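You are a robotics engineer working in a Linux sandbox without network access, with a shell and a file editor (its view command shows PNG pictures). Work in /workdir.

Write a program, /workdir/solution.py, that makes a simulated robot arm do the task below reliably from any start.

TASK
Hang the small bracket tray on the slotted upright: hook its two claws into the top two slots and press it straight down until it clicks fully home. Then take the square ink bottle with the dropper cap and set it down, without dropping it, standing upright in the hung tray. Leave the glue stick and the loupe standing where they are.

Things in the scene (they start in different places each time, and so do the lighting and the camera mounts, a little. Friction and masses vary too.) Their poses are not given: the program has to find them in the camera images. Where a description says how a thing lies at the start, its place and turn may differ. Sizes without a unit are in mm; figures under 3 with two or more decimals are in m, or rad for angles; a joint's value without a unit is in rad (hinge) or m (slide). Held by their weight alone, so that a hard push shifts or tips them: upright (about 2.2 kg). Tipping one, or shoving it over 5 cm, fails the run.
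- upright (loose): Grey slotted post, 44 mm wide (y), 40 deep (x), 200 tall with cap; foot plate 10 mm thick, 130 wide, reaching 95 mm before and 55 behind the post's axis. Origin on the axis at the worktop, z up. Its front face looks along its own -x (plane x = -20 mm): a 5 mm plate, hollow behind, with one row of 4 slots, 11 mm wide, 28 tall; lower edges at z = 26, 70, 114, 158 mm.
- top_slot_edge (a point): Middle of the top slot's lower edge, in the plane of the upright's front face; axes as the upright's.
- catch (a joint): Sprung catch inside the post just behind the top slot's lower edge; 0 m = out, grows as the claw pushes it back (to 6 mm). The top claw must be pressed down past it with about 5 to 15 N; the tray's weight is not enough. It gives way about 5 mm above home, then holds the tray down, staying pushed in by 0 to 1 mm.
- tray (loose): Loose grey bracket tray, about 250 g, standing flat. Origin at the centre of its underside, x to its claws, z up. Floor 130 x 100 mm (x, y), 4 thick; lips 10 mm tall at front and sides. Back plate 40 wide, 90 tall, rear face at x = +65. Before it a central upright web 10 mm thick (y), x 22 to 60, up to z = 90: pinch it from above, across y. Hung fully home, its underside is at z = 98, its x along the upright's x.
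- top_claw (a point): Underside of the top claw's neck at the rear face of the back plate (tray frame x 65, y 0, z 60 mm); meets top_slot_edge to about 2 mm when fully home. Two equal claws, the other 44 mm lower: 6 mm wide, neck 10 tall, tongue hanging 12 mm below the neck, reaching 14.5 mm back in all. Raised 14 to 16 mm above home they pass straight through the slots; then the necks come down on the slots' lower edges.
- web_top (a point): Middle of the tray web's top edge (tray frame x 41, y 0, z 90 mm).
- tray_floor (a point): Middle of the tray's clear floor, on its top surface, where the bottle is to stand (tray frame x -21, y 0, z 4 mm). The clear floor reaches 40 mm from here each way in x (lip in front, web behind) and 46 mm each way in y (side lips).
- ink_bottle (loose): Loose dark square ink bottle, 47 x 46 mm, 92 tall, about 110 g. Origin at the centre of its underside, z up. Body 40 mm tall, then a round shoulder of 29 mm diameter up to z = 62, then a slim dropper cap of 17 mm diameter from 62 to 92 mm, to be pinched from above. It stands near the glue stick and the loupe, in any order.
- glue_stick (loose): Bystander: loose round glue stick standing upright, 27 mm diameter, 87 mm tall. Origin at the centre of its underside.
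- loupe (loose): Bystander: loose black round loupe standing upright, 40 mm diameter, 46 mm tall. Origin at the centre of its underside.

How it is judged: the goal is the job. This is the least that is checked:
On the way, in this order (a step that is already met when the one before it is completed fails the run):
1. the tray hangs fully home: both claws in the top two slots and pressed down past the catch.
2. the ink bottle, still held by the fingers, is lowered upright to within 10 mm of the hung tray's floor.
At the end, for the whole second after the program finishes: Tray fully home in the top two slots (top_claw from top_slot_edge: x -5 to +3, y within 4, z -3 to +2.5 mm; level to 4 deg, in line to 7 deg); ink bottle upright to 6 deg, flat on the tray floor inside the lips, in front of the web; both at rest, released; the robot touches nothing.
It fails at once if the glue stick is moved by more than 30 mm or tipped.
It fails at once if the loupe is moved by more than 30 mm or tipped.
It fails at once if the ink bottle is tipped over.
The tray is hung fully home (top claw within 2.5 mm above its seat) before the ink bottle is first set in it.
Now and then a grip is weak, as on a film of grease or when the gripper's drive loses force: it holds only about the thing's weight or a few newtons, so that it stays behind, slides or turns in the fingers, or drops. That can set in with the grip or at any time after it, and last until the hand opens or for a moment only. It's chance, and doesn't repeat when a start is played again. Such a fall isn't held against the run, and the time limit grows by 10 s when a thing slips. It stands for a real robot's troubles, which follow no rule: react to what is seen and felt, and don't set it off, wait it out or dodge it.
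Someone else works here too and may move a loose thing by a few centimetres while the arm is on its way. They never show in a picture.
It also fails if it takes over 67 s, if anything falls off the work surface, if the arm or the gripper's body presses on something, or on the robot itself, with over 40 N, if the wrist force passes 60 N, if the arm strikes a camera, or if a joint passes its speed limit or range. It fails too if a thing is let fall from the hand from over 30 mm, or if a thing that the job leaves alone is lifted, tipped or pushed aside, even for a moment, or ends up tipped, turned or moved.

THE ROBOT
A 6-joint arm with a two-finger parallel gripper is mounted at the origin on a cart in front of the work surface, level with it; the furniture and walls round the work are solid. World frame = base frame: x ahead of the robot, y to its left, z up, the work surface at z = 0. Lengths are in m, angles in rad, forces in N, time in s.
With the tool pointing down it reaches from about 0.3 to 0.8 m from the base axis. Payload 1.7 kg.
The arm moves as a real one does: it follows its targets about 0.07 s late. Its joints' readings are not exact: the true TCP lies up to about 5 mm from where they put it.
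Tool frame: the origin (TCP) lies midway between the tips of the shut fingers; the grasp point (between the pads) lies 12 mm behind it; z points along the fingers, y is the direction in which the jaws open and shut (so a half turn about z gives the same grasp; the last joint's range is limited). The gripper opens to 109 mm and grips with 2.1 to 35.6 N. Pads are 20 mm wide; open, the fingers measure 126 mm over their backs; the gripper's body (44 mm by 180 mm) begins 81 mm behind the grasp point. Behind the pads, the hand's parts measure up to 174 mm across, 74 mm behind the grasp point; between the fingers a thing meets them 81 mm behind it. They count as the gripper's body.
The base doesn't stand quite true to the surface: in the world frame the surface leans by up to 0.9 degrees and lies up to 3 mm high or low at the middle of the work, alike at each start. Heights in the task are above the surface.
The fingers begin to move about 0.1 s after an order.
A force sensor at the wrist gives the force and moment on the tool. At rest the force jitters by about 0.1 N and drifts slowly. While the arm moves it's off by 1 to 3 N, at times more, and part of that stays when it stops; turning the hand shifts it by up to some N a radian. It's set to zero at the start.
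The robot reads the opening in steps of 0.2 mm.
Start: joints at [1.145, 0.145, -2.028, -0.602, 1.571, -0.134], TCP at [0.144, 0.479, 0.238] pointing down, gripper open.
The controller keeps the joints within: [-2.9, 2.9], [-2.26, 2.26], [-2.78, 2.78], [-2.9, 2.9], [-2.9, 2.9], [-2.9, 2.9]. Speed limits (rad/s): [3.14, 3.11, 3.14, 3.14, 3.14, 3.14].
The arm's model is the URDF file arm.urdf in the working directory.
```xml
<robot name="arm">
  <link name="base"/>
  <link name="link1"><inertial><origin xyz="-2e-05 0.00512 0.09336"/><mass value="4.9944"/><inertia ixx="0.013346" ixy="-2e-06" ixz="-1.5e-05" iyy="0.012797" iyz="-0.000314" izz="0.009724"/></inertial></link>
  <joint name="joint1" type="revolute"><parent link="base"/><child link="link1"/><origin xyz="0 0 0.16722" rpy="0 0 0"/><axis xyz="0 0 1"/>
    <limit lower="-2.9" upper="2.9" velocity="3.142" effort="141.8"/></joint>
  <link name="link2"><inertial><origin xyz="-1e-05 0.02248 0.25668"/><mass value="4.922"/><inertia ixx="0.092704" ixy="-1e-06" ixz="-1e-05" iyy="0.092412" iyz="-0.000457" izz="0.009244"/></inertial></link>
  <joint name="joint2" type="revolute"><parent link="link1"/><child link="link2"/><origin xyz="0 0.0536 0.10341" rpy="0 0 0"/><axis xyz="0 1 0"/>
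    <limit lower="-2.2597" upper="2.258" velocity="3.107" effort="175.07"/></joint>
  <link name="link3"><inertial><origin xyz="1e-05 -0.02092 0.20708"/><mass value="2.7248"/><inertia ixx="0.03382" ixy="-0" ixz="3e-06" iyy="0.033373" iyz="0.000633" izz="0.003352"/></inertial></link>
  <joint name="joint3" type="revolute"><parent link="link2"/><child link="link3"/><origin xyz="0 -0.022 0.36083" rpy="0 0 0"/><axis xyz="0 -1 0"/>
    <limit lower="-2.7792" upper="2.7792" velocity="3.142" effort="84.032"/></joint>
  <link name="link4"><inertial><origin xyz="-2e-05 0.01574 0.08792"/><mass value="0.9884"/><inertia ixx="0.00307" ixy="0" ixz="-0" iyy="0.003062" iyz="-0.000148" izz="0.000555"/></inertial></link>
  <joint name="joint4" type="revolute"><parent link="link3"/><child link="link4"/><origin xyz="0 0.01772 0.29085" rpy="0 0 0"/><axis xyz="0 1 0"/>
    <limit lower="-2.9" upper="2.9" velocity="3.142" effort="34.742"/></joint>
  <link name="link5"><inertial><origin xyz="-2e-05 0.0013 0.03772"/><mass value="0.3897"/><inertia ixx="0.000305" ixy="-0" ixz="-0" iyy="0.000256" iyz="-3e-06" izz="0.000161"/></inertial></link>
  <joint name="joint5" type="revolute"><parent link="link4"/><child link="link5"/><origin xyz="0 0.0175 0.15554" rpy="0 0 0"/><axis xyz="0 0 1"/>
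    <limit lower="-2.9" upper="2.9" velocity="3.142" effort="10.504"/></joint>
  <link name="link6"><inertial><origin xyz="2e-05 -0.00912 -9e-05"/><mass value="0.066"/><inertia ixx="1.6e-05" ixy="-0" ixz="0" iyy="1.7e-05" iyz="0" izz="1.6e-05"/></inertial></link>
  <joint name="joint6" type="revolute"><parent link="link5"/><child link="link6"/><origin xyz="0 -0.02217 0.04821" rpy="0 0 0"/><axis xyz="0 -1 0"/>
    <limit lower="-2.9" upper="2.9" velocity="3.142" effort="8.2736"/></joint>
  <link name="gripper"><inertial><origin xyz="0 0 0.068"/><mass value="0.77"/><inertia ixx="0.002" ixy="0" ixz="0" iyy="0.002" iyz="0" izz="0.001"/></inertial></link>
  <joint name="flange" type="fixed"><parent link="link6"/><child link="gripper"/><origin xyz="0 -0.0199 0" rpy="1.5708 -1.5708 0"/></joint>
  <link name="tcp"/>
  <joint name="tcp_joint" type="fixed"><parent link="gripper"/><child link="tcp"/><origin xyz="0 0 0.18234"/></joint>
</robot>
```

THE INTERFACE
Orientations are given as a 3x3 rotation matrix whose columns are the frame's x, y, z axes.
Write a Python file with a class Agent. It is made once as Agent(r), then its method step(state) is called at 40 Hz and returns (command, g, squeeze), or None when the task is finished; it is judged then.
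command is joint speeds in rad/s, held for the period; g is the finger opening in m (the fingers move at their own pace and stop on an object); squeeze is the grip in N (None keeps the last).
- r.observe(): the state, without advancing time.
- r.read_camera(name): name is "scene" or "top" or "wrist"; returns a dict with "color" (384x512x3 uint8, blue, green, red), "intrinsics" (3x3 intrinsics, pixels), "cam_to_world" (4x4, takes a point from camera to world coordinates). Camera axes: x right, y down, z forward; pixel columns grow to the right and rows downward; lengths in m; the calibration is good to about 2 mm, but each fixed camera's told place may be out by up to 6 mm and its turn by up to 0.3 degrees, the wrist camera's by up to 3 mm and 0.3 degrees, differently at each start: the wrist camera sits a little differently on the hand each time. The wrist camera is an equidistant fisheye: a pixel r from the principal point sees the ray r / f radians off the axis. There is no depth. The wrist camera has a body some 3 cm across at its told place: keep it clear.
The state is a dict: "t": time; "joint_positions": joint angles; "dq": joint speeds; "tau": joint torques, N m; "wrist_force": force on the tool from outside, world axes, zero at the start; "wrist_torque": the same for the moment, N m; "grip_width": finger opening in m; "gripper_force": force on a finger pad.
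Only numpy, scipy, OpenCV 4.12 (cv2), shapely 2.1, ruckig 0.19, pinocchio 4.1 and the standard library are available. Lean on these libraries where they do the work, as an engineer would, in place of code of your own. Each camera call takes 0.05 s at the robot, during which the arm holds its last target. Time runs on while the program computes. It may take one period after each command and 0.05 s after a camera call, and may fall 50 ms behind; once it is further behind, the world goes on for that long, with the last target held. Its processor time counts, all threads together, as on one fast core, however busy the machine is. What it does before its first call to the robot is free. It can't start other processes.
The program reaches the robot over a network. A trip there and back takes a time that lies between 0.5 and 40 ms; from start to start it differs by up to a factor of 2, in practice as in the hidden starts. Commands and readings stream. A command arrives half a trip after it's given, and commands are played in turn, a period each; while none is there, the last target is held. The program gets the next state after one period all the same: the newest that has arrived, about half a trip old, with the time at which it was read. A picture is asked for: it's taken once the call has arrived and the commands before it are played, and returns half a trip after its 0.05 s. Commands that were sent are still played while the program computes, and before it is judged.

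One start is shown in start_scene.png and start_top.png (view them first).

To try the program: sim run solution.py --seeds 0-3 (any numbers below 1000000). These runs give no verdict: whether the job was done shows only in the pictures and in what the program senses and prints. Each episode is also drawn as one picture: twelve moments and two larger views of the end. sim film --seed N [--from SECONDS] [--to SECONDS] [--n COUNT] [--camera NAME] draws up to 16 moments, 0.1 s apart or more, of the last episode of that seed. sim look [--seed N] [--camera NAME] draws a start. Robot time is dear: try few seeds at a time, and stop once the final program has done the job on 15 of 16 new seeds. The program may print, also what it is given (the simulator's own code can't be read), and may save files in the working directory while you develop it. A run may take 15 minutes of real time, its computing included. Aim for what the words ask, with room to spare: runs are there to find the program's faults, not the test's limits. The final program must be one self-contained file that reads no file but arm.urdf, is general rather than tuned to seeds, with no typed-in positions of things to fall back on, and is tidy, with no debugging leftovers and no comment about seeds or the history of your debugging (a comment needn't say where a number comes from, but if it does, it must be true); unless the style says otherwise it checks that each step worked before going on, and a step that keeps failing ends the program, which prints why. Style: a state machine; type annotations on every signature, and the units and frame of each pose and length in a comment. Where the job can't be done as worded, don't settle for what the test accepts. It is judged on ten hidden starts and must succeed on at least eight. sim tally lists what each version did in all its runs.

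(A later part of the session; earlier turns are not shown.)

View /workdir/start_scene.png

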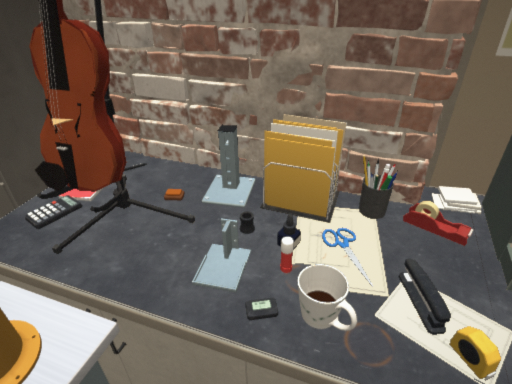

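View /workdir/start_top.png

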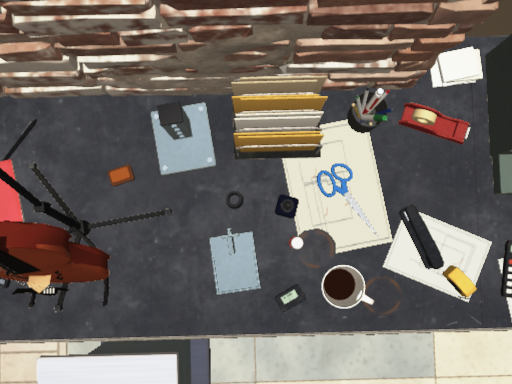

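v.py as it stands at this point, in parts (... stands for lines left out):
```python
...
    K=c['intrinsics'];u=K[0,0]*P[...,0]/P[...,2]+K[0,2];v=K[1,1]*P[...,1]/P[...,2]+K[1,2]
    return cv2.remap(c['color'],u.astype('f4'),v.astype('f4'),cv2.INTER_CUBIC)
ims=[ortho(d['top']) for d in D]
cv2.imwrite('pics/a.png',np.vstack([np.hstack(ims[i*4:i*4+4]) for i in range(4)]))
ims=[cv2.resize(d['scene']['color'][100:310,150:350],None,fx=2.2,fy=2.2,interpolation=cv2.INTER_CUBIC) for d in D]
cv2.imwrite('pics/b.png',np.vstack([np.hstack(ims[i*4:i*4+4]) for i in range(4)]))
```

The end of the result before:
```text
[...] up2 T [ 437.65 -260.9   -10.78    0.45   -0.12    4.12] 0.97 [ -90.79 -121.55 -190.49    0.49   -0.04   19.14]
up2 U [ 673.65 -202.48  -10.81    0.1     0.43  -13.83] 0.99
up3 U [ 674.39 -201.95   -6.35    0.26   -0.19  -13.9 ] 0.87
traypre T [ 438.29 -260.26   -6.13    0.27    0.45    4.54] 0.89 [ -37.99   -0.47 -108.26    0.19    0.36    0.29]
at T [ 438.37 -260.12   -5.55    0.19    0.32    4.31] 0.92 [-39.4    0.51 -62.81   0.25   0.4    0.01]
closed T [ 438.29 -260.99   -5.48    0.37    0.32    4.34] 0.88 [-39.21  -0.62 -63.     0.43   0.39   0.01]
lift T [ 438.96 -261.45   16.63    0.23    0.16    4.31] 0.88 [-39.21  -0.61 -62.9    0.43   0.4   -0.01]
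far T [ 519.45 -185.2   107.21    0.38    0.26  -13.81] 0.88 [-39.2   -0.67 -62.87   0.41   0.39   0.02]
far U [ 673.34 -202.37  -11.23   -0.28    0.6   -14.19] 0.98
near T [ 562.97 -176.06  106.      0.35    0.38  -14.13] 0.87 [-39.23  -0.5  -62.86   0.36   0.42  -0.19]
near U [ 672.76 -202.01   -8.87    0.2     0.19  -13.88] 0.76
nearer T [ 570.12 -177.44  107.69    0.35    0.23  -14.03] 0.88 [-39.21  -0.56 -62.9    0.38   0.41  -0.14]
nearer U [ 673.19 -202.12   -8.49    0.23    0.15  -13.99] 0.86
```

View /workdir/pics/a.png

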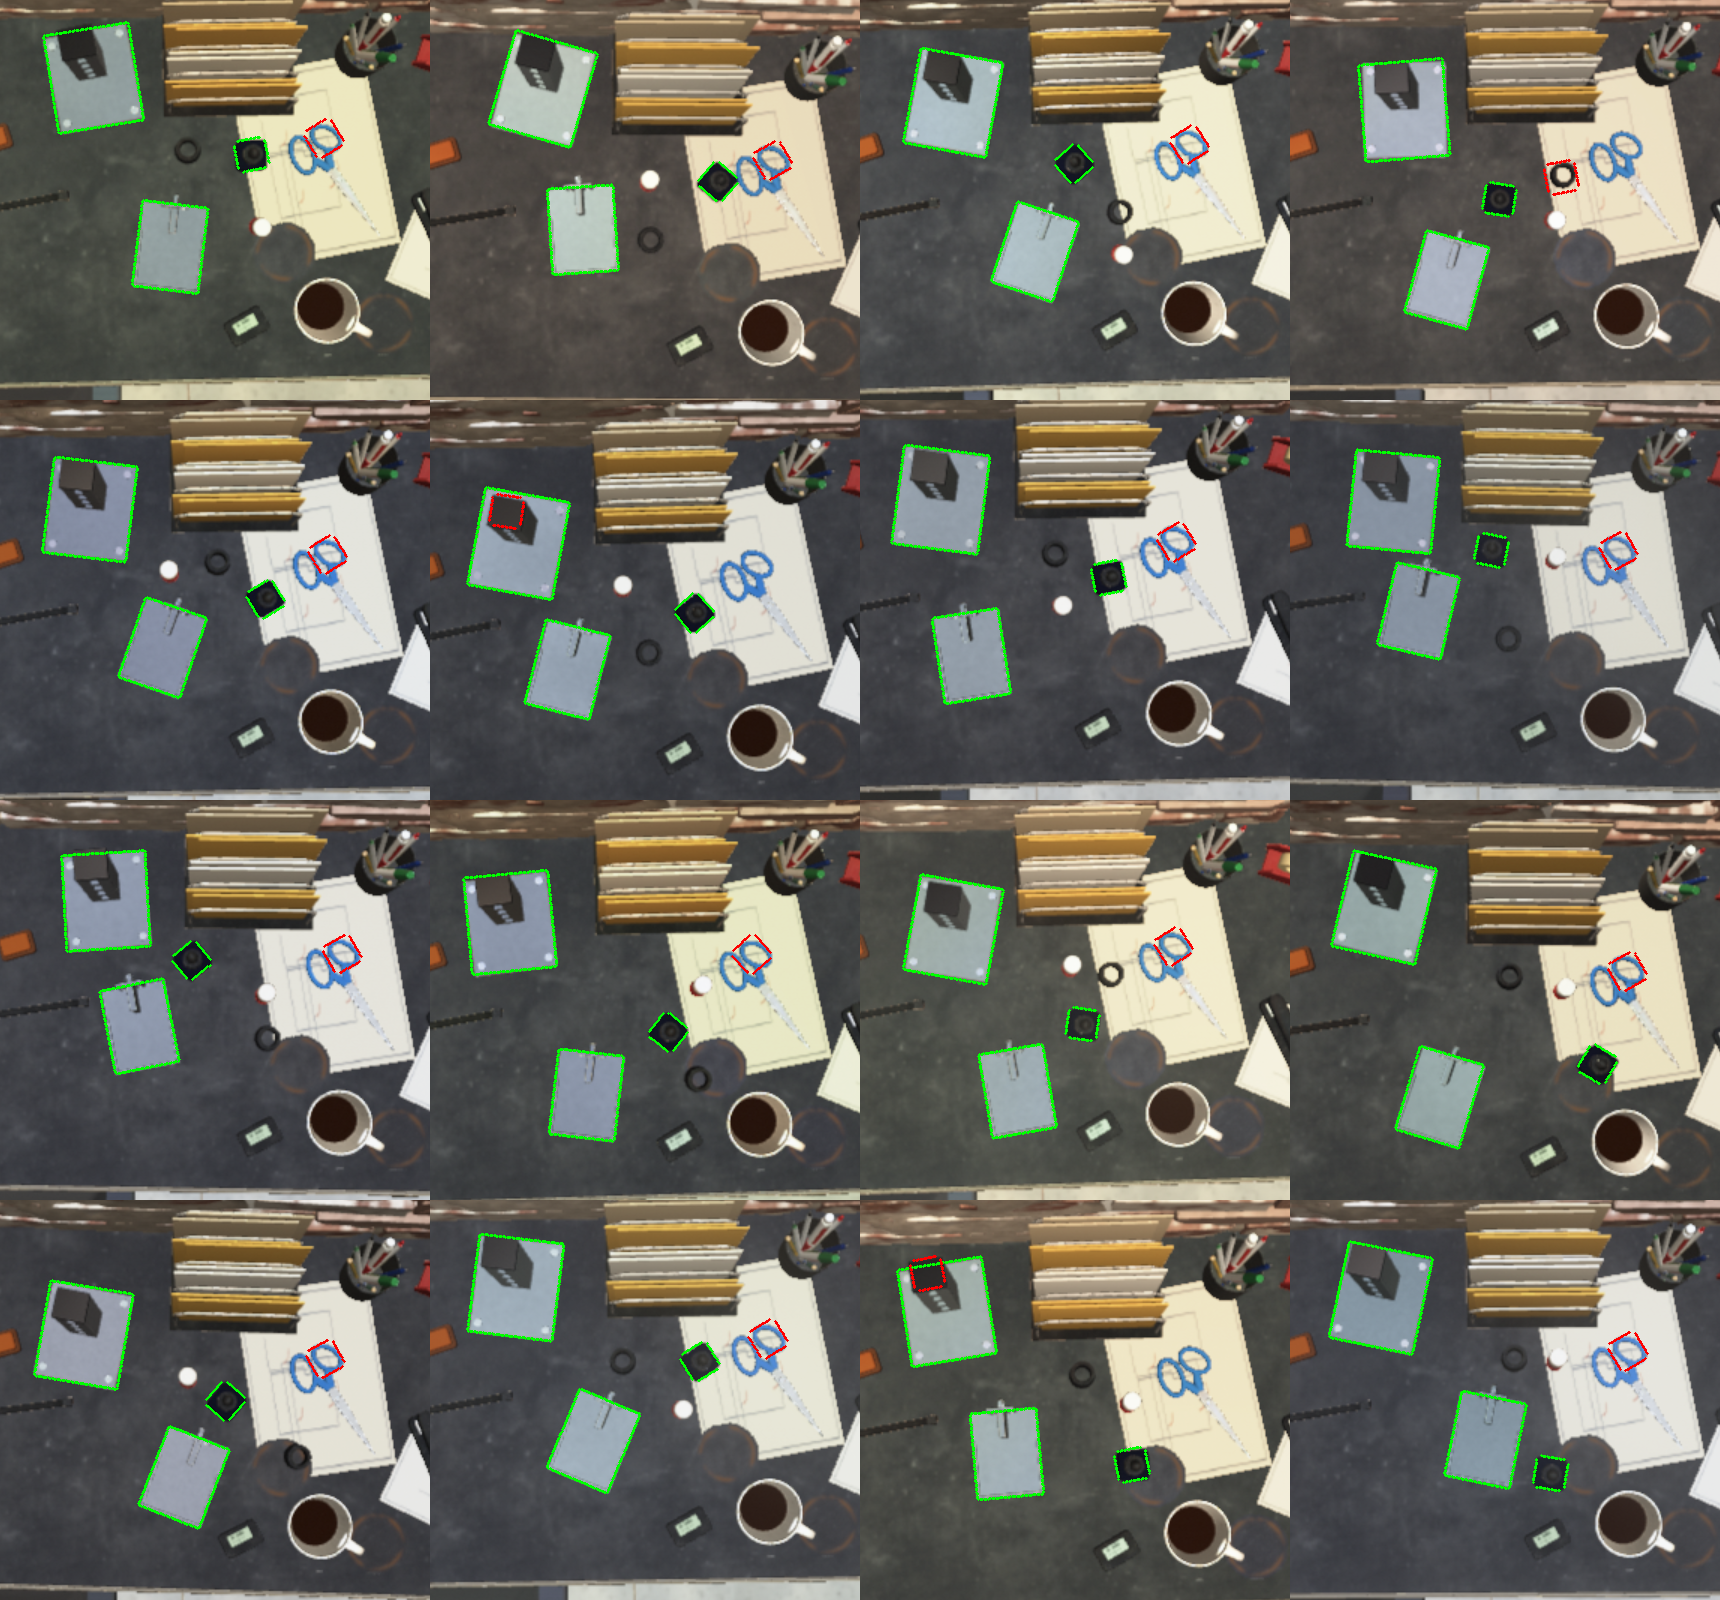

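```bash
cd /workdir; python3 - <<'E'
s=open('p1.py').read()
a=s.index("    bright, black = shade");b=s.index("def nudged")
s=s[:a]+'''    contrasts = [(shade == BRIGHT, shade != BRIGHT), (shade == BACKGROUND, shade == BLACK)]
    rising = np.any([light[:2].all(0) & dark[2:].all(0) for light, dark in contrasts], axis=0)
    falling = np.any([dark[:2].all(0) & light[2:].all(0) for light, dark in contrasts], axis=0)
    keep = (rising | falling) & (shade != HAND).all(0) & (np.abs(depth[1:3].min(0) - 1) < 0.02) & (sine > 0.05)
    keep &= view.contains(view.project(points), 4)
    towards_light = np.where(rising, 1, -1)[:, None] * across @ frame[:3, :3]
    return shape.points[keep], towards_light[keep], True


'''+s[b:]
s=s.replace("Edges = tuple[Array, Array, Array]  # points and steps across them (own frame, m); whether the step leads to bright","Edges = tuple[Array, Array, bool]  # points, steps across them (own frame, m), and whether those lead dark to light")
s=s.replace("signed: Array)","signed: bool)").replace("np.where(signed[:, None], change.mean(-1), np.sqrt((change ** 2).mean(-1)))","change.mean(-1) if signed else np.sqrt((change ** 2).mean(-1))").replace("np.where(signed, 7.0, 3.0)[:, None]","(5.0 if signed else 3.0)").replace("np.zeros(keep.sum(), bool)","False")
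s=s.replace("    points, across, _ = (a[::2] for a in edges)\n","    points, across = edges[0][::2], edges[1][::2]\n")
s=s.replace("        SC.append(best[row, column])\n","")
s=s.replace("reaches: Sequence[float] = (10, 5, 2.5, 2)","reaches: Sequence[float] = (6, 3, 2, 2)")
s+='''
def search_shape(view: View, shape: Shape, guess: Array, spread: Array, others: Sequence[Placed],
                 trials: Array) -> tuple[Array, float]:
    """Like fit_shape, starting from the best of the guess moved by each of `trials` (K, 4, 4; own frame)."""
    edges = visible_edges(view, (shape, guess), others)
    if len(edges[0]) < 20:
        return guess, 0.0
    return fit_shape(view, shape, best_match(view, guess @ trials, edges), spread, others)


'''
open('p1.py','w').write(s)
E
cat > p2.py <<'E'
# --------------------------------------------------------------------------------------------------------- arm

Steps = Generator[None, None, Any]  # runs one control period per item


class GiveUp(Exception):
    """The job cannot go on; the message says why."""


def profile(length: float, speed: float, acceleration: float) -> list[float]:
    """Share of a rest-to-rest move done after each period. Length, speed and acceleration in m or rad, and s."""
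    length = max(length, 1e-6)
    request, trajectory = InputParameter(1), Trajectory(1)
    request.target_position = [length]
    request.max_velocity, request.max_acceleration, request.max_jerk = [speed], [acceleration], [10 * acceleration]
    Ruckig(1).calculate(request, trajectory)
    times = np.arange(1, int(trajectory.duration / PERIOD) + 2) * PERIOD
    return [trajectory.at_time(min(t, trajectory.duration))[0][0] / length for t in times]


class Arm:
    """Kinematics, moves, gripper and sensors."""

    JOINT_RANGE = np.array([2.88, 2.24, 2.76, 2.88, 2.88, 2.88])  # rad, either way
    JOINT_SPEED = 2.6  # rad/s
    LAG = 5  # periods between a target and the reading that follows it

    def __init__(self, robot: Any) -> None:
        self.robot = robot
        self.model = pin.buildModelFromUrdf("arm.urdf")
        self.data = self.model.createData()
        self.tcp = self.model.getFrameId("tcp")
        self.state: dict[str, Any] = robot.observe()
        self.wanted = np.array(self.state["joint_positions"])  # rad, where the joints should be
        self.sent = self.wanted.copy()  # rad, the controller's target
        self.trim = np.zeros(6)  # rad, added to the target to overcome joint friction
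        self.history = deque([self.wanted], maxlen=self.LAG)
        self.forces = deque([np.zeros(3)], maxlen=6)  # N, world axes
        self.bias = np.zeros(3)  # N, world axes
        self.trimming = True
        self.opening = float(self.state["grip_width"])  # m
        self.squeeze = 35.0  # N
        camera = robot.read_camera("wrist")["cam_to_world"]
        self.mount = inverse(self.forward(self.wanted)) @ camera  # wrist camera in the tool frame

    def forward(self, joints: Array) -> Array:
        pin.framesForwardKinematics(self.model, self.data, joints)
        return self.data.oMf[self.tcp].homogeneous.copy()

    def solve(self, goal: Array) -> Array:
        """Joint angles (rad) near the present ones for a tool pose."""
        joints = self.wanted.copy()
        for _ in range(40):
            tool = self.forward(joints)
            error = np.r_[goal[:3, 3] - tool[:3, 3], pin.log3(goal[:3, :3] @ tool[:3, :3].T)]
            if np.abs(error).max() < 1e-6 and (np.abs(joints) < self.JOINT_RANGE).all():
                return joints
            jacobian = pin.computeFrameJacobian(self.model, self.data, joints, self.tcp, pin.LOCAL_WORLD_ALIGNED)
            change = np.linalg.lstsq(jacobian, error, rcond=1e-4)[0]
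            joints += change / max(1.0, np.abs(change).max() / 0.3)
        raise GiveUp(f"the tool cannot reach {goal[:3, 3].round(3)} m")

    @property
    def tool(self) -> Array:
        """Measured tool pose."""
        return self.forward(self.state["joint_positions"])

    @property
    def aim(self) -> Array:
        """Wanted tool pose."""
        return self.forward(self.wanted)

    @property
    def width(self) -> float:
        """Finger opening, m."""
        return float(self.state["grip_width"])

    @property
    def force(self) -> Array:
        """Force on the tool since the last tare; N, world axes."""
        return np.mean(list(self.forces)[-2:], axis=0) - self.bias

    def tare(self) -> None:
        self.bias = np.mean(self.forces, axis=0)

    def sense(self, state: dict[str, Any]) -> None:
        self.state = state
        self.forces.append(np.array(state["wrist_force"]))

    def command(self) -> tuple[Array, float, float]:
        """Joint speeds (rad/s), finger opening (m) and grip (N) for this period."""
        self.history.append(self.wanted)
        if np.abs(self.history[-1] - self.history[0]).max() > 0.15 * self.LAG * PERIOD:
            self.trim *= 0.9
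        elif self.trimming:
            error = self.history[0] - self.state["joint_positions"]
            self.trim = np.clip(self.trim + 4.0 * PERIOD * error, -0.006, 0.006)
        speeds = (self.wanted + self.trim - self.sent) / PERIOD
        speeds /= max(1.0, np.abs(speeds).max() / self.JOINT_SPEED)
        self.sent = self.sent + speeds * PERIOD
        return speeds, self.opening, self.squeeze

    def wait(self, seconds: float) -> Steps:
        for _ in range(round(seconds / PERIOD)):
            yield

    def settle(self, tolerance: float = 3 * MM) -> Steps:
        """Wait, not for long, until the tool rests within `tolerance` (m) of its aim."""
        yield from self.wait(0.15)
        for _ in range(20):
            if distance(self.tool, self.aim) < tolerance and np.abs(self.state["dq"]).max() < 0.02:
                break
            yield

    def swing(self, joints: Array) -> Steps:
        """Move in a straight line in joint space (rad)."""
        start = self.wanted
        for share in profile(np.abs(joints - start).max(), 1.8, 4.0):
            self.wanted = start + share * (joints - start)
            yield

    def move(self, goal: Array, speed: float = 0.3, stop: Callable[[], bool] | None = None) -> Steps:
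        """Move the tool straight to a pose at `speed` (m/s). Returns False if `stop` halted it on the way."""
        start = self.aim
        turn = pin.log3(goal[:3, :3] @ start[:3, :3].T)
        length = max(distance(start, goal), 0.2 * float(np.linalg.norm(turn)))
        for share in profile(length, speed, 0.9):
            if stop is not None and stop():
                self.wanted = np.array(self.state["joint_positions"])
                return False
            place = start[:3, 3] + share * (goal[:3, 3] - start[:3, 3])
            self.wanted = self.solve(pin.SE3(pin.exp3(share * turn) @ start[:3, :3], place).homogeneous)
            yield
        return True

    def guarded(self, goal: Array, speed: float, limit: float) -> Steps:
        """Move as in `move`; returns False if a force above `limit` (N) stopped the tool."""
        self.tare()
        return (yield from self.move(goal, speed, lambda: bool(np.linalg.norm(self.force) > limit)))

    def push(self, direction: Array, travel: float, speed: float, force: float) -> Steps:
        """Push along a world direction, giving way sideways. Returns whether `force` (N) was met in `travel` (m)."""
        self.trimming = False
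        gone, met = 0.0, 0
        while gone < travel and met < 3:
            resistance = -float(self.force @ direction)
            sideways = self.force + resistance * direction
            sideways *= max(0.0, 1 - 2.0 / (np.linalg.norm(sideways) + 1e-9))
            advance = speed * PERIOD * float(np.clip(1 - resistance / (1.4 * force), -0.5, 1.0))
            self.wanted = self.solve(shifted(self.aim, *(advance * direction + 0.6 * MM * PERIOD * sideways)))
            gone += advance
            met = met + 1 if resistance > force else 0
            yield
        return met >= 3

    def relax(self) -> Steps:
        """Take the load off after a push."""
        self.wanted = np.array(self.state["joint_positions"])
        yield from self.wait(0.15)
        self.trimming = True

    def grip(self, opening: float) -> Steps:
        """Order a finger opening (m) and wait until the fingers stop."""
        self.opening = opening
        yield from self.wait(0.2)
        widths = deque(maxlen=4)
        for _ in range(60):
            widths.append(self.width)
            if len(widths) == widths.maxlen and np.ptp(widths) < 0.3 * MM:
                break
            yield

    def look(self, camera: str = "wrist") -> View:
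        picture = self.robot.read_camera(camera)
        tool = picture["cam_to_world"] @ inverse(self.mount) if camera == "wrist" else None
        return View(picture["color"], picture["intrinsics"], picture["cam_to_world"], tool, self.width)


# --------------------------------------------------------------------------------------------------------- job

UP = np.array([0.0, 0.0, 1.0])  # world
TUCK_RADIUS, TUCK_HEIGHT = 0.22, 0.33  # m, world: the tool swings round this close to the base, clear of the desk

TRAY_GRASP = pose(38 * MM, 0, 63 * MM) @ DOWN  # tool in the tray frame
TRAY_HOME = pose(-85 * MM, 0, 98 * MM)  # hung tray in the upright frame
TOP_CLAW = np.array([65, 0, 60]) * MM  # m, tray frame
TOP_SLOT_EDGE = np.array([-20, 0, 158]) * MM  # m, upright frame
ENTRY_RISE = 15 * MM  # m above home, where the claws pass through the slots
STANDOFF = 27 * MM  # m between back plate and post while lining up
WEB_OPENING = 44 * MM  # m between the fingers on the way to the web

# The hand leans back from the bottle. That keeps it off whatever stands behind the bottle, and after a quarter
# turn it holds the wrist out to the right of the tray.
BOTTLE_GRASP = pose(3 * MM, 0, 70 * MM, pitch=-20 * DEG) @ DOWN  # tool in a level frame at the bottle's origin
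BOTTLE_SEAT = pose(-23 * MM, 0, 4 * MM)  # standing bottle in the tray frame
BOTTLE_RISE = 20 * MM  # m above the seat while carried, to clear the lips
CAP_OPENING = 38 * MM  # m between the fingers on the way to the cap

# How far a guessed pose may be out: m along, then rad about, the thing's own x, y, z.
STANDING = np.array([0.01, 0.01, 0.005, 0.01, 0.01, 0.1])
HELD = np.array([0.005, 0.003, 0.005, 0.01, 0.05, 0.02])
NEAR_TRIALS = np.array([pose(x * MM, y * MM, z * MM, yaw * DEG) for x, y, z, yaw in
                        product(range(-6, 7, 2), range(-6, 7, 2), (-8, 0, 8), (-3, 0, 3))])  # own frame
SLIP_TRIALS = np.array([TRAY_GRASP @ pose(x * MM, 0, z * MM, pitch=pitch * DEG) @ inverse(TRAY_GRASP) for x, z, pitch in
                        product(range(-8, 9, 2), range(-8, 33, 4), range(-8, 33, 2))])  # tray frame
GOOD_FIT = 0.6  # share of a thing's edge points that must match the picture
TRIES = 5  # times a state may be entered


class State(Enum):
    SURVEY = auto()
    SWING_IN = auto()
    SIGHT_TRAY = auto()
    GRASP_TRAY = auto()
    CARRY_TRAY = auto()
    LINE_UP = auto()
    INSERT = auto()
    PRESS = auto()
    RELEASE_TRAY = auto()
    REGRIP_TRAY = auto()
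    PUT_TRAY_BACK = auto()
    SIGHT_BOTTLE = auto()
    GRASP_BOTTLE = auto()
    CARRY_BOTTLE = auto()
    PUT_BOTTLE_BACK = auto()
    SET_BOTTLE = auto()
    INSPECT = auto()
    DONE = auto()


def footprint(frame: Array, x0: float, x1: float, half_y: float) -> Polygon:
    """World plan (m) of a rectangle given in mm in a level frame."""
    corners = np.array([[x0, -half_y, 0], [x1, -half_y, 0], [x1, half_y, 0], [x0, half_y, 0]]) * MM
    return Polygon(apply(frame, corners)[:, :2])


class Agent:
    """State machine. Each state is the method of its name, which runs for many periods and returns the next state."""

    def __init__(self, r: Any) -> None:
        self.arm = Arm(r)
        self.tray = self.upright = self.bottle = np.eye(4)  # latest known poses, world
        self.picked_from = np.eye(4)  # tool pose at the latest grasp, world
        self.held = np.eye(4)  # the grasped thing in the tool frame
        self.side_error = 0.0  # m along tool y: where the wrist camera sees the middle of the jaws
        self.machine = self.run()

    def step(self, state: dict[str, Any]) -> tuple[Array, float, float] | None:
        self.arm.sense(state)
        try:
            next(self.machine)
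        except StopIteration:
            return None
        return self.arm.command()

    def run(self) -> Steps:
        state, entries = State.SURVEY, Counter()
        try:
            while state is not State.DONE:
                entries[state] += 1
                if entries[state] > TRIES:
                    raise GiveUp("the step keeps failing")
                state = yield from getattr(self, state.name.lower())()
            self.say("done: the tray hangs home and the bottle stands in it")
        except GiveUp as reason:
            self.say(f"stopped in {state.name}: {reason}")

    def say(self, text: str) -> None:
        print(f"{self.arm.state['t']:5.1f} s  {text}")

    def retry(self, state: State, reason: str) -> State:
        self.say(f"{reason}; going to {state.name}")
        return state

    # ---- seeing

    def find(self, view: View, shape: Shape, outlines: Sequence[Outline], guess: Array,
             others: Sequence[Placed] = ()) -> Array | None:
        """Pose of the standing tray or upright, which may have been moved from the guess; None if not seen."""
        found, share = search_shape(view, shape, guess, STANDING, others, NEAR_TRIALS)
        if share < 0.8:
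            yaws = yaw_of(guess) + np.arange(-36, 37, 4) * DEG
            for start in locate(view, outlines, guess[:3, 3], 80 * MM, yaws, 2):
                found, share = max((found, share), search_shape(view, shape, start, STANDING, others, NEAR_TRIALS),
                                   key=lambda fit: fit[1])
        return found if share > GOOD_FIT else None

    def find_bottle(self, view: View, guess: Array, reach: float) -> Array | None:
        """Pose of the standing bottle within `reach` (m) of the guess; None if not seen."""
        start = locate(view, BOTTLE_OUTLINES, guess[:3, 3], reach, np.arange(-40, 41, 10) * DEG)[0]
        found, share = fit_bottle(view, start, STANDING * [1, 1, 0.5, 1, 1, 1])
        return found if share > GOOD_FIT else None

    def track_tray(self, view: View) -> bool:
        """Update the pose of the tray in the hand; False if it is not seen there."""
        guess, others = view.tool @ self.held, [(UPRIGHT, self.upright)]
        found, share = fit_shape(view, TRAY, guess, HELD, others)
        if share < 0.75:
            found, share = max((found, share), search_shape(view, TRAY, guess, HELD, others, SLIP_TRIALS),
                               key=lambda fit: fit[1])
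        if share > GOOD_FIT:
            self.tray, self.held = found, inverse(view.tool) @ found
        return share > GOOD_FIT

    def track_upright(self, view: View) -> bool:
        """Update the upright's pose from a view with the tray at its post; False if it is not where it was."""
        found, share = fit_shape(view, UPRIGHT, self.upright, STANDING * [0.5, 0.5, 0.2, 0.2, 0.2, 0.2],
                                 [(TRAY, self.tray)], (4, 2, 2))
        if share > GOOD_FIT:
            self.upright = found
        return share > GOOD_FIT

    def pinching(self, thickness: float) -> bool:
        """Whether the fingers are shut on something about `thickness` (m) thick."""
        return abs(self.arm.width - thickness) < 4 * MM

    def tray_secure(self, view: View) -> bool:
        """Whether the tray sits in the hand much as it was grasped."""
        if not (self.pinching(10 * MM) and self.track_tray(view)):
            return False
        slip = inverse(TRAY_GRASP) @ inverse(self.held)
        return bool(np.linalg.norm(slip[:3, 3]) < 7 * MM and tilt_of(slip) < 3 * DEG)

    def claw_offset(self) -> Array:
        """Top claw from the top slot's lower edge; m, upright axes."""
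        return apply(inverse(self.upright) @ self.tray, TOP_CLAW) - TOP_SLOT_EDGE

    def claws_within(self, height: float) -> bool:
        """Whether the claws are through their slots and at most `height` (m) above home."""
        x, y, z = self.claw_offset()
        return bool(abs(x) < 3.5 * MM and abs(y) < 4 * MM and -4 * MM < z < height)

    def tool_for_tray(self, x: float, y: float, z: float) -> Array:
        """Tool pose that holds the tray at x, y, z (m, upright axes) from its home."""
        return self.upright @ pose(x, y, z) @ TRAY_HOME @ inverse(self.held)

    # ---- states: finding things

    def survey(self) -> Steps:
        view = self.arm.look("top")
        below = view.camera[:3, 3] * [1, 1, 0]
        self.tray = locate(view, TRAY_OUTLINES, below, 0.28, np.arange(-48, 49, 4) * DEG)[0]
        self.upright = locate(view, UPRIGHT_OUTLINES, below, 0.36, np.arange(-36, 37, 4) * DEG)[0]
        self.bottle = locate(view, BOTTLE_OUTLINES, below, 0.28, np.arange(-40, 41, 10) * DEG)[0]
        yield
        return State.SWING_IN

    def swing_in(self) -> Steps:
        arm = self.arm
        start = np.arctan2(arm.aim[1, 3], arm.aim[0, 3])
        joints = arm.solve(pose(yaw=start) @ pose(TUCK_RADIUS, 0, TUCK_HEIGHT) @ DOWN)
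        yield from arm.swing(joints)
        turn = np.arctan2(self.tray[1, 3], self.tray[0, 3]) - start
        yield from arm.swing(joints + [turn, 0, 0, 0, 0, 0])
        return State.SIGHT_TRAY

    # ---- states: the tray

    def sight_tray(self) -> Steps:
        arm = self.arm
        arm.opening = WEB_OPENING
        yield from arm.move(levelled(self.tray) @ pose(-10 * MM, 0, 150 * MM) @ DOWN)
        yield from arm.settle()
        found = self.find(arm.look(), TRAY, TRAY_OUTLINES, self.tray)
        if found is None:
            view = arm.look("scene")
            self.tray = locate(view, TRAY_OUTLINES, self.tray[:3, 3], 0.15, np.arange(-60, 61, 4) * DEG)[0]
            return self.retry(State.SIGHT_TRAY, "the tray is not where it was")
        self.tray = found
        return State.GRASP_TRAY

    def grasp_tray(self) -> Steps:
        arm = self.arm
        yield from arm.move(shifted(self.tray @ TRAY_GRASP, z=42 * MM))
        yield from arm.settle()
        found = self.find(arm.look(), TRAY, TRAY_OUTLINES, self.tray)
        if found is None:
            return self.retry(State.SIGHT_TRAY, "the tray is not under the hand")
        moved, self.tray = distance(found, self.tray), found
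        if moved > 6 * MM:
            return self.retry(State.GRASP_TRAY, "the tray has moved")
        self.picked_from = self.tray @ TRAY_GRASP @ pose(y=-self.side_error)
        above = shifted(self.picked_from, z=42 * MM)
        if not (yield from arm.guarded(self.picked_from, 0.07, 6.0)):
            yield from arm.move(above)
            return self.retry(State.SIGHT_TRAY, "the fingers met something on the way to the web")
        yield from arm.settle(1 * MM)
        self.held = inverse(arm.tool) @ self.tray
        if not self.tray_secure_between_fingers():
            yield from arm.move(above)
            return self.retry(State.SIGHT_TRAY, "the web is not between the fingers")
        yield from arm.grip(0.0)
        yield from arm.move(shifted(self.picked_from, z=15 * MM), 0.1)
        yield from arm.settle()
        if not self.tray_secure(arm.look()):
            return self.retry(State.PUT_TRAY_BACK, "the tray did not come up with the hand")
        self.side_error = float(apply(self.held, TRAY_GRASP[:3, 3])[1])
        return State.CARRY_TRAY

    def tray_secure_between_fingers(self) -> bool:
        view = self.arm.look()
        found, share = fit_shape(view, TRAY, self.tray, STANDING)
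        return share > GOOD_FIT and distance(found, self.tray) < 5 * MM

    def carry_tray(self) -> Steps:
        arm = self.arm
        goal = self.tool_for_tray(-65 * MM, -25 * MM, ENTRY_RISE)
        gap = -self.claw_offset()[0]
        if gap < 45 * MM:
            yield from arm.move(shifted(arm.aim, *(self.upright[:3, 0] * (gap - 45 * MM))), 0.1)
        yield from arm.move(shifted(arm.aim, z=goal[2, 3] - arm.aim[2, 3]))
        if self.pinching(10 * MM):
            yield from arm.move(goal)
        yield from arm.settle()
        view = arm.look()
        if not self.tray_secure(view):
            return self.retry(State.PUT_TRAY_BACK, "the tray slipped on the way")
        found = self.find(view, UPRIGHT, UPRIGHT_OUTLINES, self.upright, [(TRAY, self.tray)])
        if found is None:
            view = arm.look("scene")
            self.upright = locate(view, UPRIGHT_OUTLINES, self.upright[:3, 3], 0.08, np.arange(-36, 37, 4) * DEG)[0]
            return self.retry(State.CARRY_TRAY, "the upright is not where it was")
        self.upright = found
        return State.LINE_UP

    def line_up(self) -> Steps:
        arm = self.arm
        for _ in range(4):
            free = yield from arm.guarded(self.tool_for_tray(-STANDOFF, 0, ENTRY_RISE), 0.08, 6.0)
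            yield from arm.settle(0.6 * MM)
            view = arm.look()
            if not self.tray_secure(view):
                return self.retry(State.PUT_TRAY_BACK, "the tray slipped before the post")
            if not (free and self.track_upright(view)):
                return self.retry(State.CARRY_TRAY, "the upright has moved")
            if np.abs(self.claw_offset() - [-STANDOFF, 0, ENTRY_RISE]).max() < 1.5 * MM:
                return State.INSERT
        return self.retry(State.CARRY_TRAY, "the claws would not line up")

    def insert(self) -> Steps:
        arm = self.arm
        yield from arm.move(self.tool_for_tray(-STANDOFF + 5 * MM, 0, ENTRY_RISE), 0.04)
        if (yield from arm.guarded(self.tool_for_tray(-3 * MM, 0, ENTRY_RISE), 0.02, 3.5)):
            yield from arm.push(self.upright[:3, 0], 7 * MM, 0.008, 2.0)
        yield from arm.wait(0.15)
        view = arm.look()
        seen = self.pinching(10 * MM) and self.track_tray(view) and self.track_upright(view)
        if seen and self.claws_within(20 * MM):
            return State.PRESS
        yield from arm.relax()
        if not (yield from arm.guarded(shifted(arm.aim, *(-20 * MM * self.upright[:3, 0])), 0.02, 5.0)):
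            return self.retry(State.PRESS, "the claws have caught in the slots")
        return self.retry(State.LINE_UP, "the claws did not go in")

    def press(self) -> Steps:
        arm = self.arm
        yield from arm.push(-self.upright[:3, 2], self.claw_offset()[2] + 12 * MM, 0.02, 23.0)
        yield from arm.relax()
        view = arm.look()
        if self.track_tray(view) and self.track_upright(view) and not self.claws_within(11 * MM):
            yield from arm.move(self.tool_for_tray(0, 0, ENTRY_RISE), 0.03)
            return self.retry(State.LINE_UP, "the tongues did not drop behind the slots")
        return State.RELEASE_TRAY

    def release_tray(self) -> Steps:
        arm = self.arm
        yield from arm.grip(WEB_OPENING)
        yield from arm.move(shifted(self.upright @ TRAY_HOME @ TRAY_GRASP, z=40 * MM) @ pose(-15 * MM), 0.15)
        yield from arm.settle()
        view = arm.look()
        self.tray, share = search_shape(view, TRAY, self.upright @ TRAY_HOME, HELD, [(UPRIGHT, self.upright)],
                                        NEAR_TRIALS)
        if share < GOOD_FIT:
            self.tray = levelled(self.upright @ pose(-110 * MM, 0, 5 * MM))
            return self.retry(State.SIGHT_TRAY, "the tray does not hang on the post")
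        self.track_upright(view)
        if not self.claws_within(2.5 * MM):
            return self.retry(State.REGRIP_TRAY, "the tray is not fully home")
        return State.SIGHT_BOTTLE

    def regrip_tray(self) -> Steps:
        arm = self.arm
        goal = self.tray @ TRAY_GRASP @ pose(y=-self.side_error)
        yield from arm.move(shifted(goal, z=35 * MM))
        yield from arm.guarded(goal, 0.07, 6.0)
        yield from arm.settle(1 * MM)
        arm.tare()
        self.held = inverse(arm.tool) @ self.tray
        yield from arm.grip(0.0)
        return State.PRESS

    def put_tray_back(self) -> Steps:
        """Stand the tray where it came from, or go after it if it has left the hand."""
        arm = self.arm
        if self.pinching(10 * MM):
            yield from arm.move(shifted(self.picked_from, z=arm.aim[2, 3] - self.picked_from[2, 3]))
            yield from arm.guarded(shifted(self.picked_from, z=45 * MM) if arm.aim[2, 3] > self.picked_from[2, 3] + 45 * MM else arm.aim, 0.15, 8.0)
            yield from arm.push(-UP, arm.aim[2, 3] - self.picked_from[2, 3], 0.05, 12.0)
            yield from arm.relax()
        self.tray = levelled(arm.aim @ inverse(TRAY_GRASP))
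        self.tray[2, 3] = self.picked_from[2, 3] - TRAY_GRASP[2, 3]
        yield from arm.grip(WEB_OPENING)
        yield from arm.move(shifted(arm.aim, z=max(self.tray[2, 3] + 120 * MM - arm.aim[2, 3], 0.0)))
        return State.SIGHT_TRAY

    # ---- states: the bottle

    def bottle_stance(self) -> Array:
        """Level frame at the bottle for BOTTLE_GRASP: straight ahead, unless the hung tray or the post is in the way."""
        tray, tall = footprint(self.tray, -65, 65, 50), footprint(self.tray, 22, 107, 24)
        in_tray = self.bottle[2, 3] > self.tray[2, 3] - 20 * MM
        if in_tray:
            return pose(*self.bottle[:3, 3], yaw_of(self.tray) + 90 * DEG)

        def merit(stance: Array) -> float:
            room = min(footprint(stance, -40, 15, 42).distance(tray), footprint(stance, -65, 15, 92).distance(tall))
            return min(room, 12 * MM) - abs(yaw_of(stance)) * MM

        return max((pose(*self.bottle[:3, 3], yaw * DEG) for yaw in range(-30, 61, 10)), key=merit)

    def bottle_tool(self, rise: float) -> Array:
        """Tool pose `rise` (m) above the grasp of the bottle."""
        return shifted(self.bottle_stance() @ BOTTLE_GRASP @ pose(y=-self.side_error), z=rise)

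    def sight_bottle(self) -> Steps:
        arm = self.arm
        arm.opening = 70 * MM
        self.bottle[2, 3] = self.upright[2, 3]
        goal = shifted(self.bottle_tool(0.0), x=-45 * MM)
        goal[2, 3] = self.tray[2, 3] + 105 * MM
        yield from arm.move(goal)
        yield from arm.settle()
        found = self.find_bottle(arm.look(), self.bottle, 100 * MM)
        if found is None:
            view = arm.look("scene")
            self.bottle = locate(view, BOTTLE_OUTLINES, self.bottle[:3, 3], 0.12, np.arange(-40, 41, 10) * DEG)[0]
            return self.retry(State.SIGHT_BOTTLE, "the bottle is not where it was")
        self.bottle = found
        return State.GRASP_BOTTLE

    def grasp_bottle(self) -> Steps:
        arm = self.arm
        arm.opening = CAP_OPENING
        yield from arm.move(self.bottle_tool(40 * MM))
        yield from arm.settle()
        found = self.find_bottle(arm.look(), self.bottle, 60 * MM)
        if found is None:
            return self.retry(State.SIGHT_BOTTLE, "the bottle is not under the hand")
        moved, self.bottle = distance(found, self.bottle), found
        if moved > 5 * MM:
            return self.retry(State.GRASP_BOTTLE, "the bottle has moved")
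        self.picked_from = self.bottle_tool(0.0)
        if not (yield from arm.guarded(self.picked_from, 0.06, 4.0)):
            yield from arm.move(self.bottle_tool(40 * MM))
            return self.retry(State.GRASP_BOTTLE, "the fingers met something on the way to the cap")
        yield from arm.settle(0.7 * MM)
        found, share = fit_bottle(arm.look(), self.bottle, HELD)
        if share < GOOD_FIT or distance(found, self.bottle) > 4 * MM:
            yield from arm.move(self.bottle_tool(40 * MM))
            return self.retry(State.GRASP_BOTTLE, "the cap is not between the fingers")
        self.held = inverse(arm.tool) @ levelled(found)
        yield from arm.grip(0.0)
        yield from arm.move(shifted(self.picked_from, z=10 * MM), 0.1)
        yield from arm.settle()
        if not self.bottle_secure(arm.look()):
            return self.retry(State.PUT_BOTTLE_BACK, "the bottle did not come up with the hand")
        return State.CARRY_BOTTLE

    def bottle_secure(self, view: View) -> bool:
        """Whether the bottle sits in the hand much as it was grasped."""
        guess = view.tool @ self.held
        found, share = fit_bottle(view, guess, STANDING)
        return self.pinching(17 * MM) and share > GOOD_FIT and distance(found, guess) < 4 * MM

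    def tool_for_bottle(self, rise: float) -> Array:
        """Tool pose that holds the bottle square to the tray, `rise` (m) above its seat, leaning to the right."""
        goals = [self.tray @ BOTTLE_SEAT @ pose(z=rise, yaw=k * 90 * DEG) @ inverse(self.held) for k in range(4)]
        return max(goals, key=lambda goal: float(goal[:3, 2] @ self.tray[:3, 1]))

    def carry_bottle(self) -> Steps:
        arm = self.arm
        goal = self.tool_for_bottle(BOTTLE_RISE)
        plan, tray = Point(self.bottle[:2, 3]), footprint(self.tray, -65, 65, 50)
        squeeze = 38 * MM - plan.distance(tray)
        if squeeze > 0 and self.bottle[2, 3] < self.tray[2, 3] - 20 * MM:
            away = -np.sign(self.tray[:3, 1] @ (self.tray[:3, 3] - self.bottle[:3, 3])) * self.tray[:3, 1]
            yield from arm.move(shifted(arm.aim, *(squeeze * away)), 0.1)
        yield from arm.move(shifted(arm.aim, z=goal[2, 3] - arm.aim[2, 3]))
        yield from arm.move(goal)
        yield from arm.settle()
        return State.SET_BOTTLE

    def put_bottle_back(self) -> Steps:
        arm = self.arm
        yield from arm.guarded(self.picked_from, 0.03, 4.0)
        yield from arm.grip(CAP_OPENING)
        yield from arm.move(shifted(self.picked_from, z=40 * MM))
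        return State.GRASP_BOTTLE

    def set_bottle(self) -> Steps:
        arm = self.arm
        view = arm.look()
        if not self.pinching(17 * MM):
            return self.retry(State.INSPECT, "the bottle has left the hand")
        self.bottle_secure(view)
        found, share = search_shape(view, TRAY, self.tray, STANDING, [(BOTTLE, view.tool @ self.held), (UPRIGHT, self.upright)], NEAR_TRIALS)
        if share > GOOD_FIT:
            self.tray = found
        if (yield from arm.guarded(self.tool_for_bottle(5 * MM), 0.04, 3.5)):
            yield from arm.push(-UP, 11 * MM, 0.012, 2.5)
        yield from arm.relax()
        self.bottle = arm.tool @ self.held
        yield from arm.grip(CAP_OPENING)
        return State.INSPECT

    def inspect(self) -> Steps:
        arm = self.arm
        yield from arm.move(self.tool_for_bottle(42 * MM), 0.15)
        yield from arm.settle()
        view = arm.look()
        found = self.find_bottle(view, self.tray @ BOTTLE_SEAT, 30 * MM)
        if found is None:
            raise GiveUp("the bottle is not standing in the tray")
        self.bottle = found
        return State.DONE
E
cat > devtail.py <<'E'


# ---- dev instrumentation
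import pickle,os,time
np.set_printoptions(precision=2,suppress=True,linewidth=170)
def show(T):return np.r_[T[:3,3]*1e3,np.degrees(pin.rpy.matrixToRpy(T[:3,:3]))]
REC=dict(views=[],log=[],fits=[]);CUR=['']
VERB=os.path.exists('verbose')
_look=Arm.look
def look(s,camera='wrist'):
    v=_look(s,camera);REC['views'].append(dict(tag=f"{CUR[0]} {s.state['t']:.1f}",v=dict(v.__dict__),fits=[]));return v
Arm.look=look
_fs=fit_shape;_fb=fit_bottle
def fit_shape(view,shape,guess,spread,others=(),reaches=(6,3,2,2)):
    T,sh=_fs(view,shape,guess,spread,others,reaches);n='TRAY' if shape is TRAY else 'UPRIGHT'
    nm=lambda x:'TRAY' if x is TRAY else 'UPRIGHT' if x is UPRIGHT else 'BOTTLE'
    REC['views'][-1]['fits'].append((n,T,sh,guess,spread,[(nm(a),b) for a,b in others]))
    if VERB or sh<.7:print('      ',REC['views'][-1]['tag'],n,show(T),round(sh,2),show(DOWN@inverse(view.tool)@T) if n=='TRAY' else '')
    return T,sh
def fit_bottle(view,guess,spread):
    T,sh=_fb(view,guess,spread);REC['views'][-1]['fits'].append(('BOTTLE',T,sh,guess,spread,[]))
    if VERB or sh<.7:print('      ',REC['views'][-1]['tag'],'BOTTLE',show(T),round(sh,2),(inverse(view.tool)@T)[:3,3]*1e3)
    return T,sh
def wrap(n):
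    f=getattr(Agent,n)
    def g(s):
        CUR[0]=n;r=yield from f(s)
        if n in('line_up','insert','press','release_tray'):print(f"  {s.arm.state['t']:.1f} {n} claw",s.claw_offset()*1e3,show(inverse(s.upright)@s.tray)[3:],'F',s.arm.force)
        elif n=='inspect':print('  bottle in tray',show(inverse(s.tray)@s.bottle),'side',round(s.side_error*1e3,1))
        elif VERB:print(f"  {s.arm.state['t']:.1f} {n}")
        return r
    setattr(Agent,n,g)
for st in State:
    if st is not State.DONE:wrap(st.name.lower())
_step=Agent.step
def step(s,st):
    r=_step(s,st);REC['log'].append((st,s.arm.wanted.copy(),s.arm.trim.copy(),CUR[0],s.arm.bias.copy()))
    if len(REC['log'])==1:REC['id']='%05d'%(int(REC['views'][0]['v']['color'].sum())%100000) ;print('id',REC['id'])
    if r is None or (st['t']>66 and len(REC['log'])%40==0):pickle.dump(REC,open(f"data/r{REC['id']}.pkl",'wb'))
    return r
Agent.step=step
E
cat > mk.sh <<'E'
cat p1.py p2.py > solution.py; cat solution.py devtail.py > dev.py
E
cat > rv.py <<'E'
import sys,pickle
exec(open('solution.py').read())
import base
from plot import plot
np.set_printoptions(precision=2,suppress=True,linewidth=170)
def show(T):return np.r_[T[:3,3]*1e3,np.degrees(pin.rpy.matrixToRpy(T[:3,:3]))]
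SH=dict(TRAY=TRAY,UPRIGHT=UPRIGHT,BOTTLE=BOTTLE)
def draw(d,S=1.5,fits=None):
    v=View(**d['v']);im=cv2.resize(v.color,None,fx=S,fy=S,interpolation=cv2.INTER_CUBIC)
    for n,T,sh,g,sp,oth in (fits or d['fits']):
        p,a,sg=bottle_edges(v,T) if n=='BOTTLE' else visible_edges(v,(SH[n],T),[(SH[a],b) for a,b in oth])
        if len(p)<2:continue
        px,nn=edge_normals(v,T,p,a);o,f=find_edges(v,px,nn,2,sg)
        for q,oo,ff in zip(px,o,f):cv2.circle(im,tuple(np.round((q+.5)*S-.5).astype(int)),1,(0,200,0) if ff and abs(oo)<1 else (0,0,255),-1)
    im=im[:int(340*S),int(110*S):int(400*S)].copy()
    return cv2.putText(im,d['tag']+' '+' '.join(f'{x[2]:.2f}' for x in d['fits']),(5,20),0,.55,(0,255,255),1)
def grid(ims,n=4,fn='pics/a.png'):
    while len(ims)%n:ims.append(ims[0]*0)
    cv2.imwrite(fn,np.vstack([np.hstack(ims[i:i+n]) for i in range(0,len(ims),n)]))
if __name__=='__main__':
    R=pickle.load(open(f'data/r{sys.argv[1]}.pkl','rb'));t0,t1=(float(x) for x in sys.argv[2:4]) if len(sys.argv)>2 else (0,99)
    ims=[draw(d) for d in R['views'][1:] if t0<=float(d['tag'].split()[1])<=t1]
    if ims:grid(ims)
    L=[l for l in R['log'] if t0<=l[0]['t']<=t1];t=[l[0]['t'] for l in L]
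    P=np.array([base.fk(l[0]['joint_positions'])[:3,3] for l in L])*1e3;W=np.array([base.fk(l[1])[:3,3] for l in L])*1e3
    plot(t,[('err',(P-W).clip(-4,4)),('pos',P-P[-1]),('F',[l[0]['wrist_force'] for l in L]),('M',[l[0]['wrist_torque'] for l in L]),('grip',[(l[0]['grip_width']*1e3,l[0]['gripper_force']) for l in L])])
E
touch verbose; sh mk.sh; sim run dev.py --seeds 0
```

```text
seed 0: ran (35.52 s, 0.31 s of it while the program computed)
  peaks (forces smoothed over 0.04 s; joint_speed as a share of its limit): {'wrist_N': 25.9, 'joint_speed': 0.6}
  printed:
    id 73823
      0.3 survey
      3.0 swing_in
           sight_tray 4.7 TRAY [ 438.85 -259.72   -8.85   -0.16    0.38    4.43] 0.95 [  -0.05   -1.97 -159.24   -0.11    0.43    0.42]
      4.7 sight_tray
           grasp_tray 5.5 TRAY [ 438.26 -260.19   -5.99    0.22    0.45    4.42] 0.93 [ -38.95   -0.11 -102.6     0.44    0.13   -0.03]
           grasp_tray 6.5 TRAY [ 438.32 -260.08   -5.3     0.25    0.4     4.28] 0.92 [-37.66  -0.01 -61.63  -0.03  -0.1   -0.13]
           grasp_tray 7.8 TRAY [ 437.9  -260.96    7.14    0.58    0.45    4.18] 0.88 [-38.32  -0.56 -63.96   0.31  -0.09  -0.24]
      7.8 grasp_tray
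           carry_tray 9.6 TRAY [ 531.32 -183.31  113.31    0.02    0.05  -15.92] 0.89 [-38.4   -0.64 -63.73   0.33  -0.03  -0.16]
           carry_tray 9.6 UPRIGHT [ 673.5  -202.39  -11.5    -0.29    0.43  -14.25] 0.96 
      9.6 carry_tray
           line_up 10.5 TRAY [ 566.27 -174.26  101.92   -0.36    0.41  -14.43] 0.89 [-38.36  -0.52 -63.75   0.27  -0.06  -0.36]
           line_up 10.5 UPRIGHT [ 673.14 -202.81  -12.1    -0.21    0.44  -13.89] 0.6 
      10.5 line_up claw [-26.49   1.19  15.2 ] [-0.14 -0.02 -0.53] F [-0.03  0.13  0.15]
           insert 11.6 TRAY [ 579.33 -180.65  102.06   -0.21    0.75  -14.08] 0.8 [-38.76  -0.44 -63.35   0.25   0.24  -0.46]
           insert 11.6 UPRIGHT [ 672.96 -202.8    -9.23    0.      0.39  -13.73] 0.89 
     11.9 s  the claws have caught in the slots; going to PRESS
      11.9 insert claw [-11.6   -0.87  12.23] [-0.21  0.36 -0.35] F [ 4.08 -0.66  3.81]
           press 13.4 TRAY [ 578.35 -177.48   76.54   -0.1     1.1   -13.9 ] 0.9 [-39.28  -0.39 -63.43   0.29   0.51  -0.38]
           press 13.4 UPRIGHT [ 675.11 -202.81   -8.31    0.17    0.37  -13.89] 0.81 
     14.6 s  the tongues did not drop behind the slots; going to LINE_UP
      14.6 press claw [-14.81   1.88 -14.64] [-0.27  0.73 -0.  ] F [ 4.48 -0.02 -3.48]
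           line_up 15.8 TRAY [ 567.36 -176.84  103.43    0.17   -0.04  -13.91] 0.89 [-38.41  -0.49 -63.78   0.28  -0.01  -0.37]
           line_up 15.8 UPRIGHT [ 676.22 -202.88   -8.82    0.18    0.38  -14.34] 0.45 
     15.8 s  the upright has moved; going to CARRY_TRAY
      15.8 line_up claw [-26.99  -0.36  13.48] [-0.   -0.42 -0.02] F [ 0.02  0.09 -0.25]
           carry_tray 17.0 TRAY [ 524.88 -192.97  107.29    0.18    0.09  -13.82] 0.87 [-38.33  -0.6  -63.89   0.33  -0.08  -0.2 ]
           carry_tray 17.0 UPRIGHT [ 692.63 -206.83  -11.78   -0.35    0.2   -14.42] 0.58 
           carry_tray 17.0 UPRIGHT [ 687.36 -205.76  -11.13   -0.32    0.63  -14.57] 0.95 
           carry_tray 17.0 UPRIGHT [ 628.14 -194.13  -13.99   -0.24   -0.44   -9.18] 0.11 
      17.0 carry_tray
           line_up 18.7 TRAY [ 579.66 -177.47  103.71   -0.39    0.63  -14.78] 0.88 [-38.36  -0.51 -63.84   0.26  -0.07  -0.36]
           line_up 18.7 UPRIGHT [ 685.79 -206.39   -9.18   -0.09    0.6   -14.2 ] 0.7 
      18.7 line_up claw [-26.11   1.49  13.7 ] [-0.3   0.04 -0.59] F [-0.28 -0.    0.05]
           insert 20.6 TRAY [ 602.74 -184.69  104.56   -0.13    0.98  -14.36] 0.86 [-38.52  -0.39 -63.39   0.23   0.19  -0.51]
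           insert 20.6 UPRIGHT [ 685.82 -206.04   -9.21    0.06    0.48  -14.14] 0.88 
      20.6 insert claw [-1.19  0.48 14.47] [-0.19  0.51 -0.22] F [-3.99  1.19  1.02]
           press 22.4 TRAY [ 604.25 -185.52   88.52   -0.26   -0.9   -14.46] 0.89 [-39.85  -0.27 -64.28   0.28  -0.52  -0.62]
           press 22.4 UPRIGHT [ 687.2  -206.26   -8.52    0.15    0.4   -13.79] 0.7 
      22.4 press claw [-2.56  0.31 -0.1 ] [-0.41 -1.3  -0.67] F [-7.62  3.02 17.19]
           release_tray 23.9 TRAY [ 604.12 -185.28   85.52   -0.15    0.03  -13.23] 0.92 [ -24.      1.62 -106.47   -0.34   -0.46    0.63]
           release_tray 23.9 UPRIGHT [ 688.17 -206.09   -9.17    0.18    0.41  -13.86] 0.82 
      23.9 release_tray claw [-2.66  1.44 -3.51] [-0.34 -0.38  0.63] F [0.46 0.22 2.75]
           sight_bottle 25.5 BOTTLE [ 511.68 -461.55  -11.77    0.17    0.18  -39.92] 0.93 [-38.82   2.45 202.68]
      25.5 sight_bottle
           grasp_bottle 27.0 BOTTLE [ 511.09 -461.88  -10.56   -0.01    0.03  -39.73] 0.87 [-42.51   0.24 103.35]
           grasp_bottle 28.0 BOTTLE [ 511.33 -462.1    -8.37   -0.1    -0.49  -39.87] 0.79 [-26.09   0.76  62.96]
           grasp_bottle 28.9 BOTTLE [ 511.51 -461.46    3.99   -0.19    0.12  -39.62] 0.95 [-25.53   0.86  62.29]
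      28.9 grasp_bottle
      31.8 carry_bottle
           set_bottle 31.8 BOTTLE [ 581.61 -179.57  111.64   -0.12    0.26   77.17] 0.97 [-24.96   0.77  61.39]
           set_bottle 31.8 TRAY [ 609.49 -188.62   77.52   -0.15    0.02  -16.23] 0.0 [ -55.94  -21.65  -86.42  -14.97  -13.44 -131.14]
      33.5 set_bottle
           inspect 34.2 BOTTLE [ 582.5  -180.09   88.38   -0.01   -0.43  -11.84] 0.9 [-41.12   1.63 103.64]
      bottle in tray [-22.23   0.1    2.85   0.14  -0.46   1.39] side 1.1
     34.2 s  done: the tray hangs home and the bottle stands in it
seed 0 drawn, picture: /workdir/pics/film_19_0.png
1 run
```

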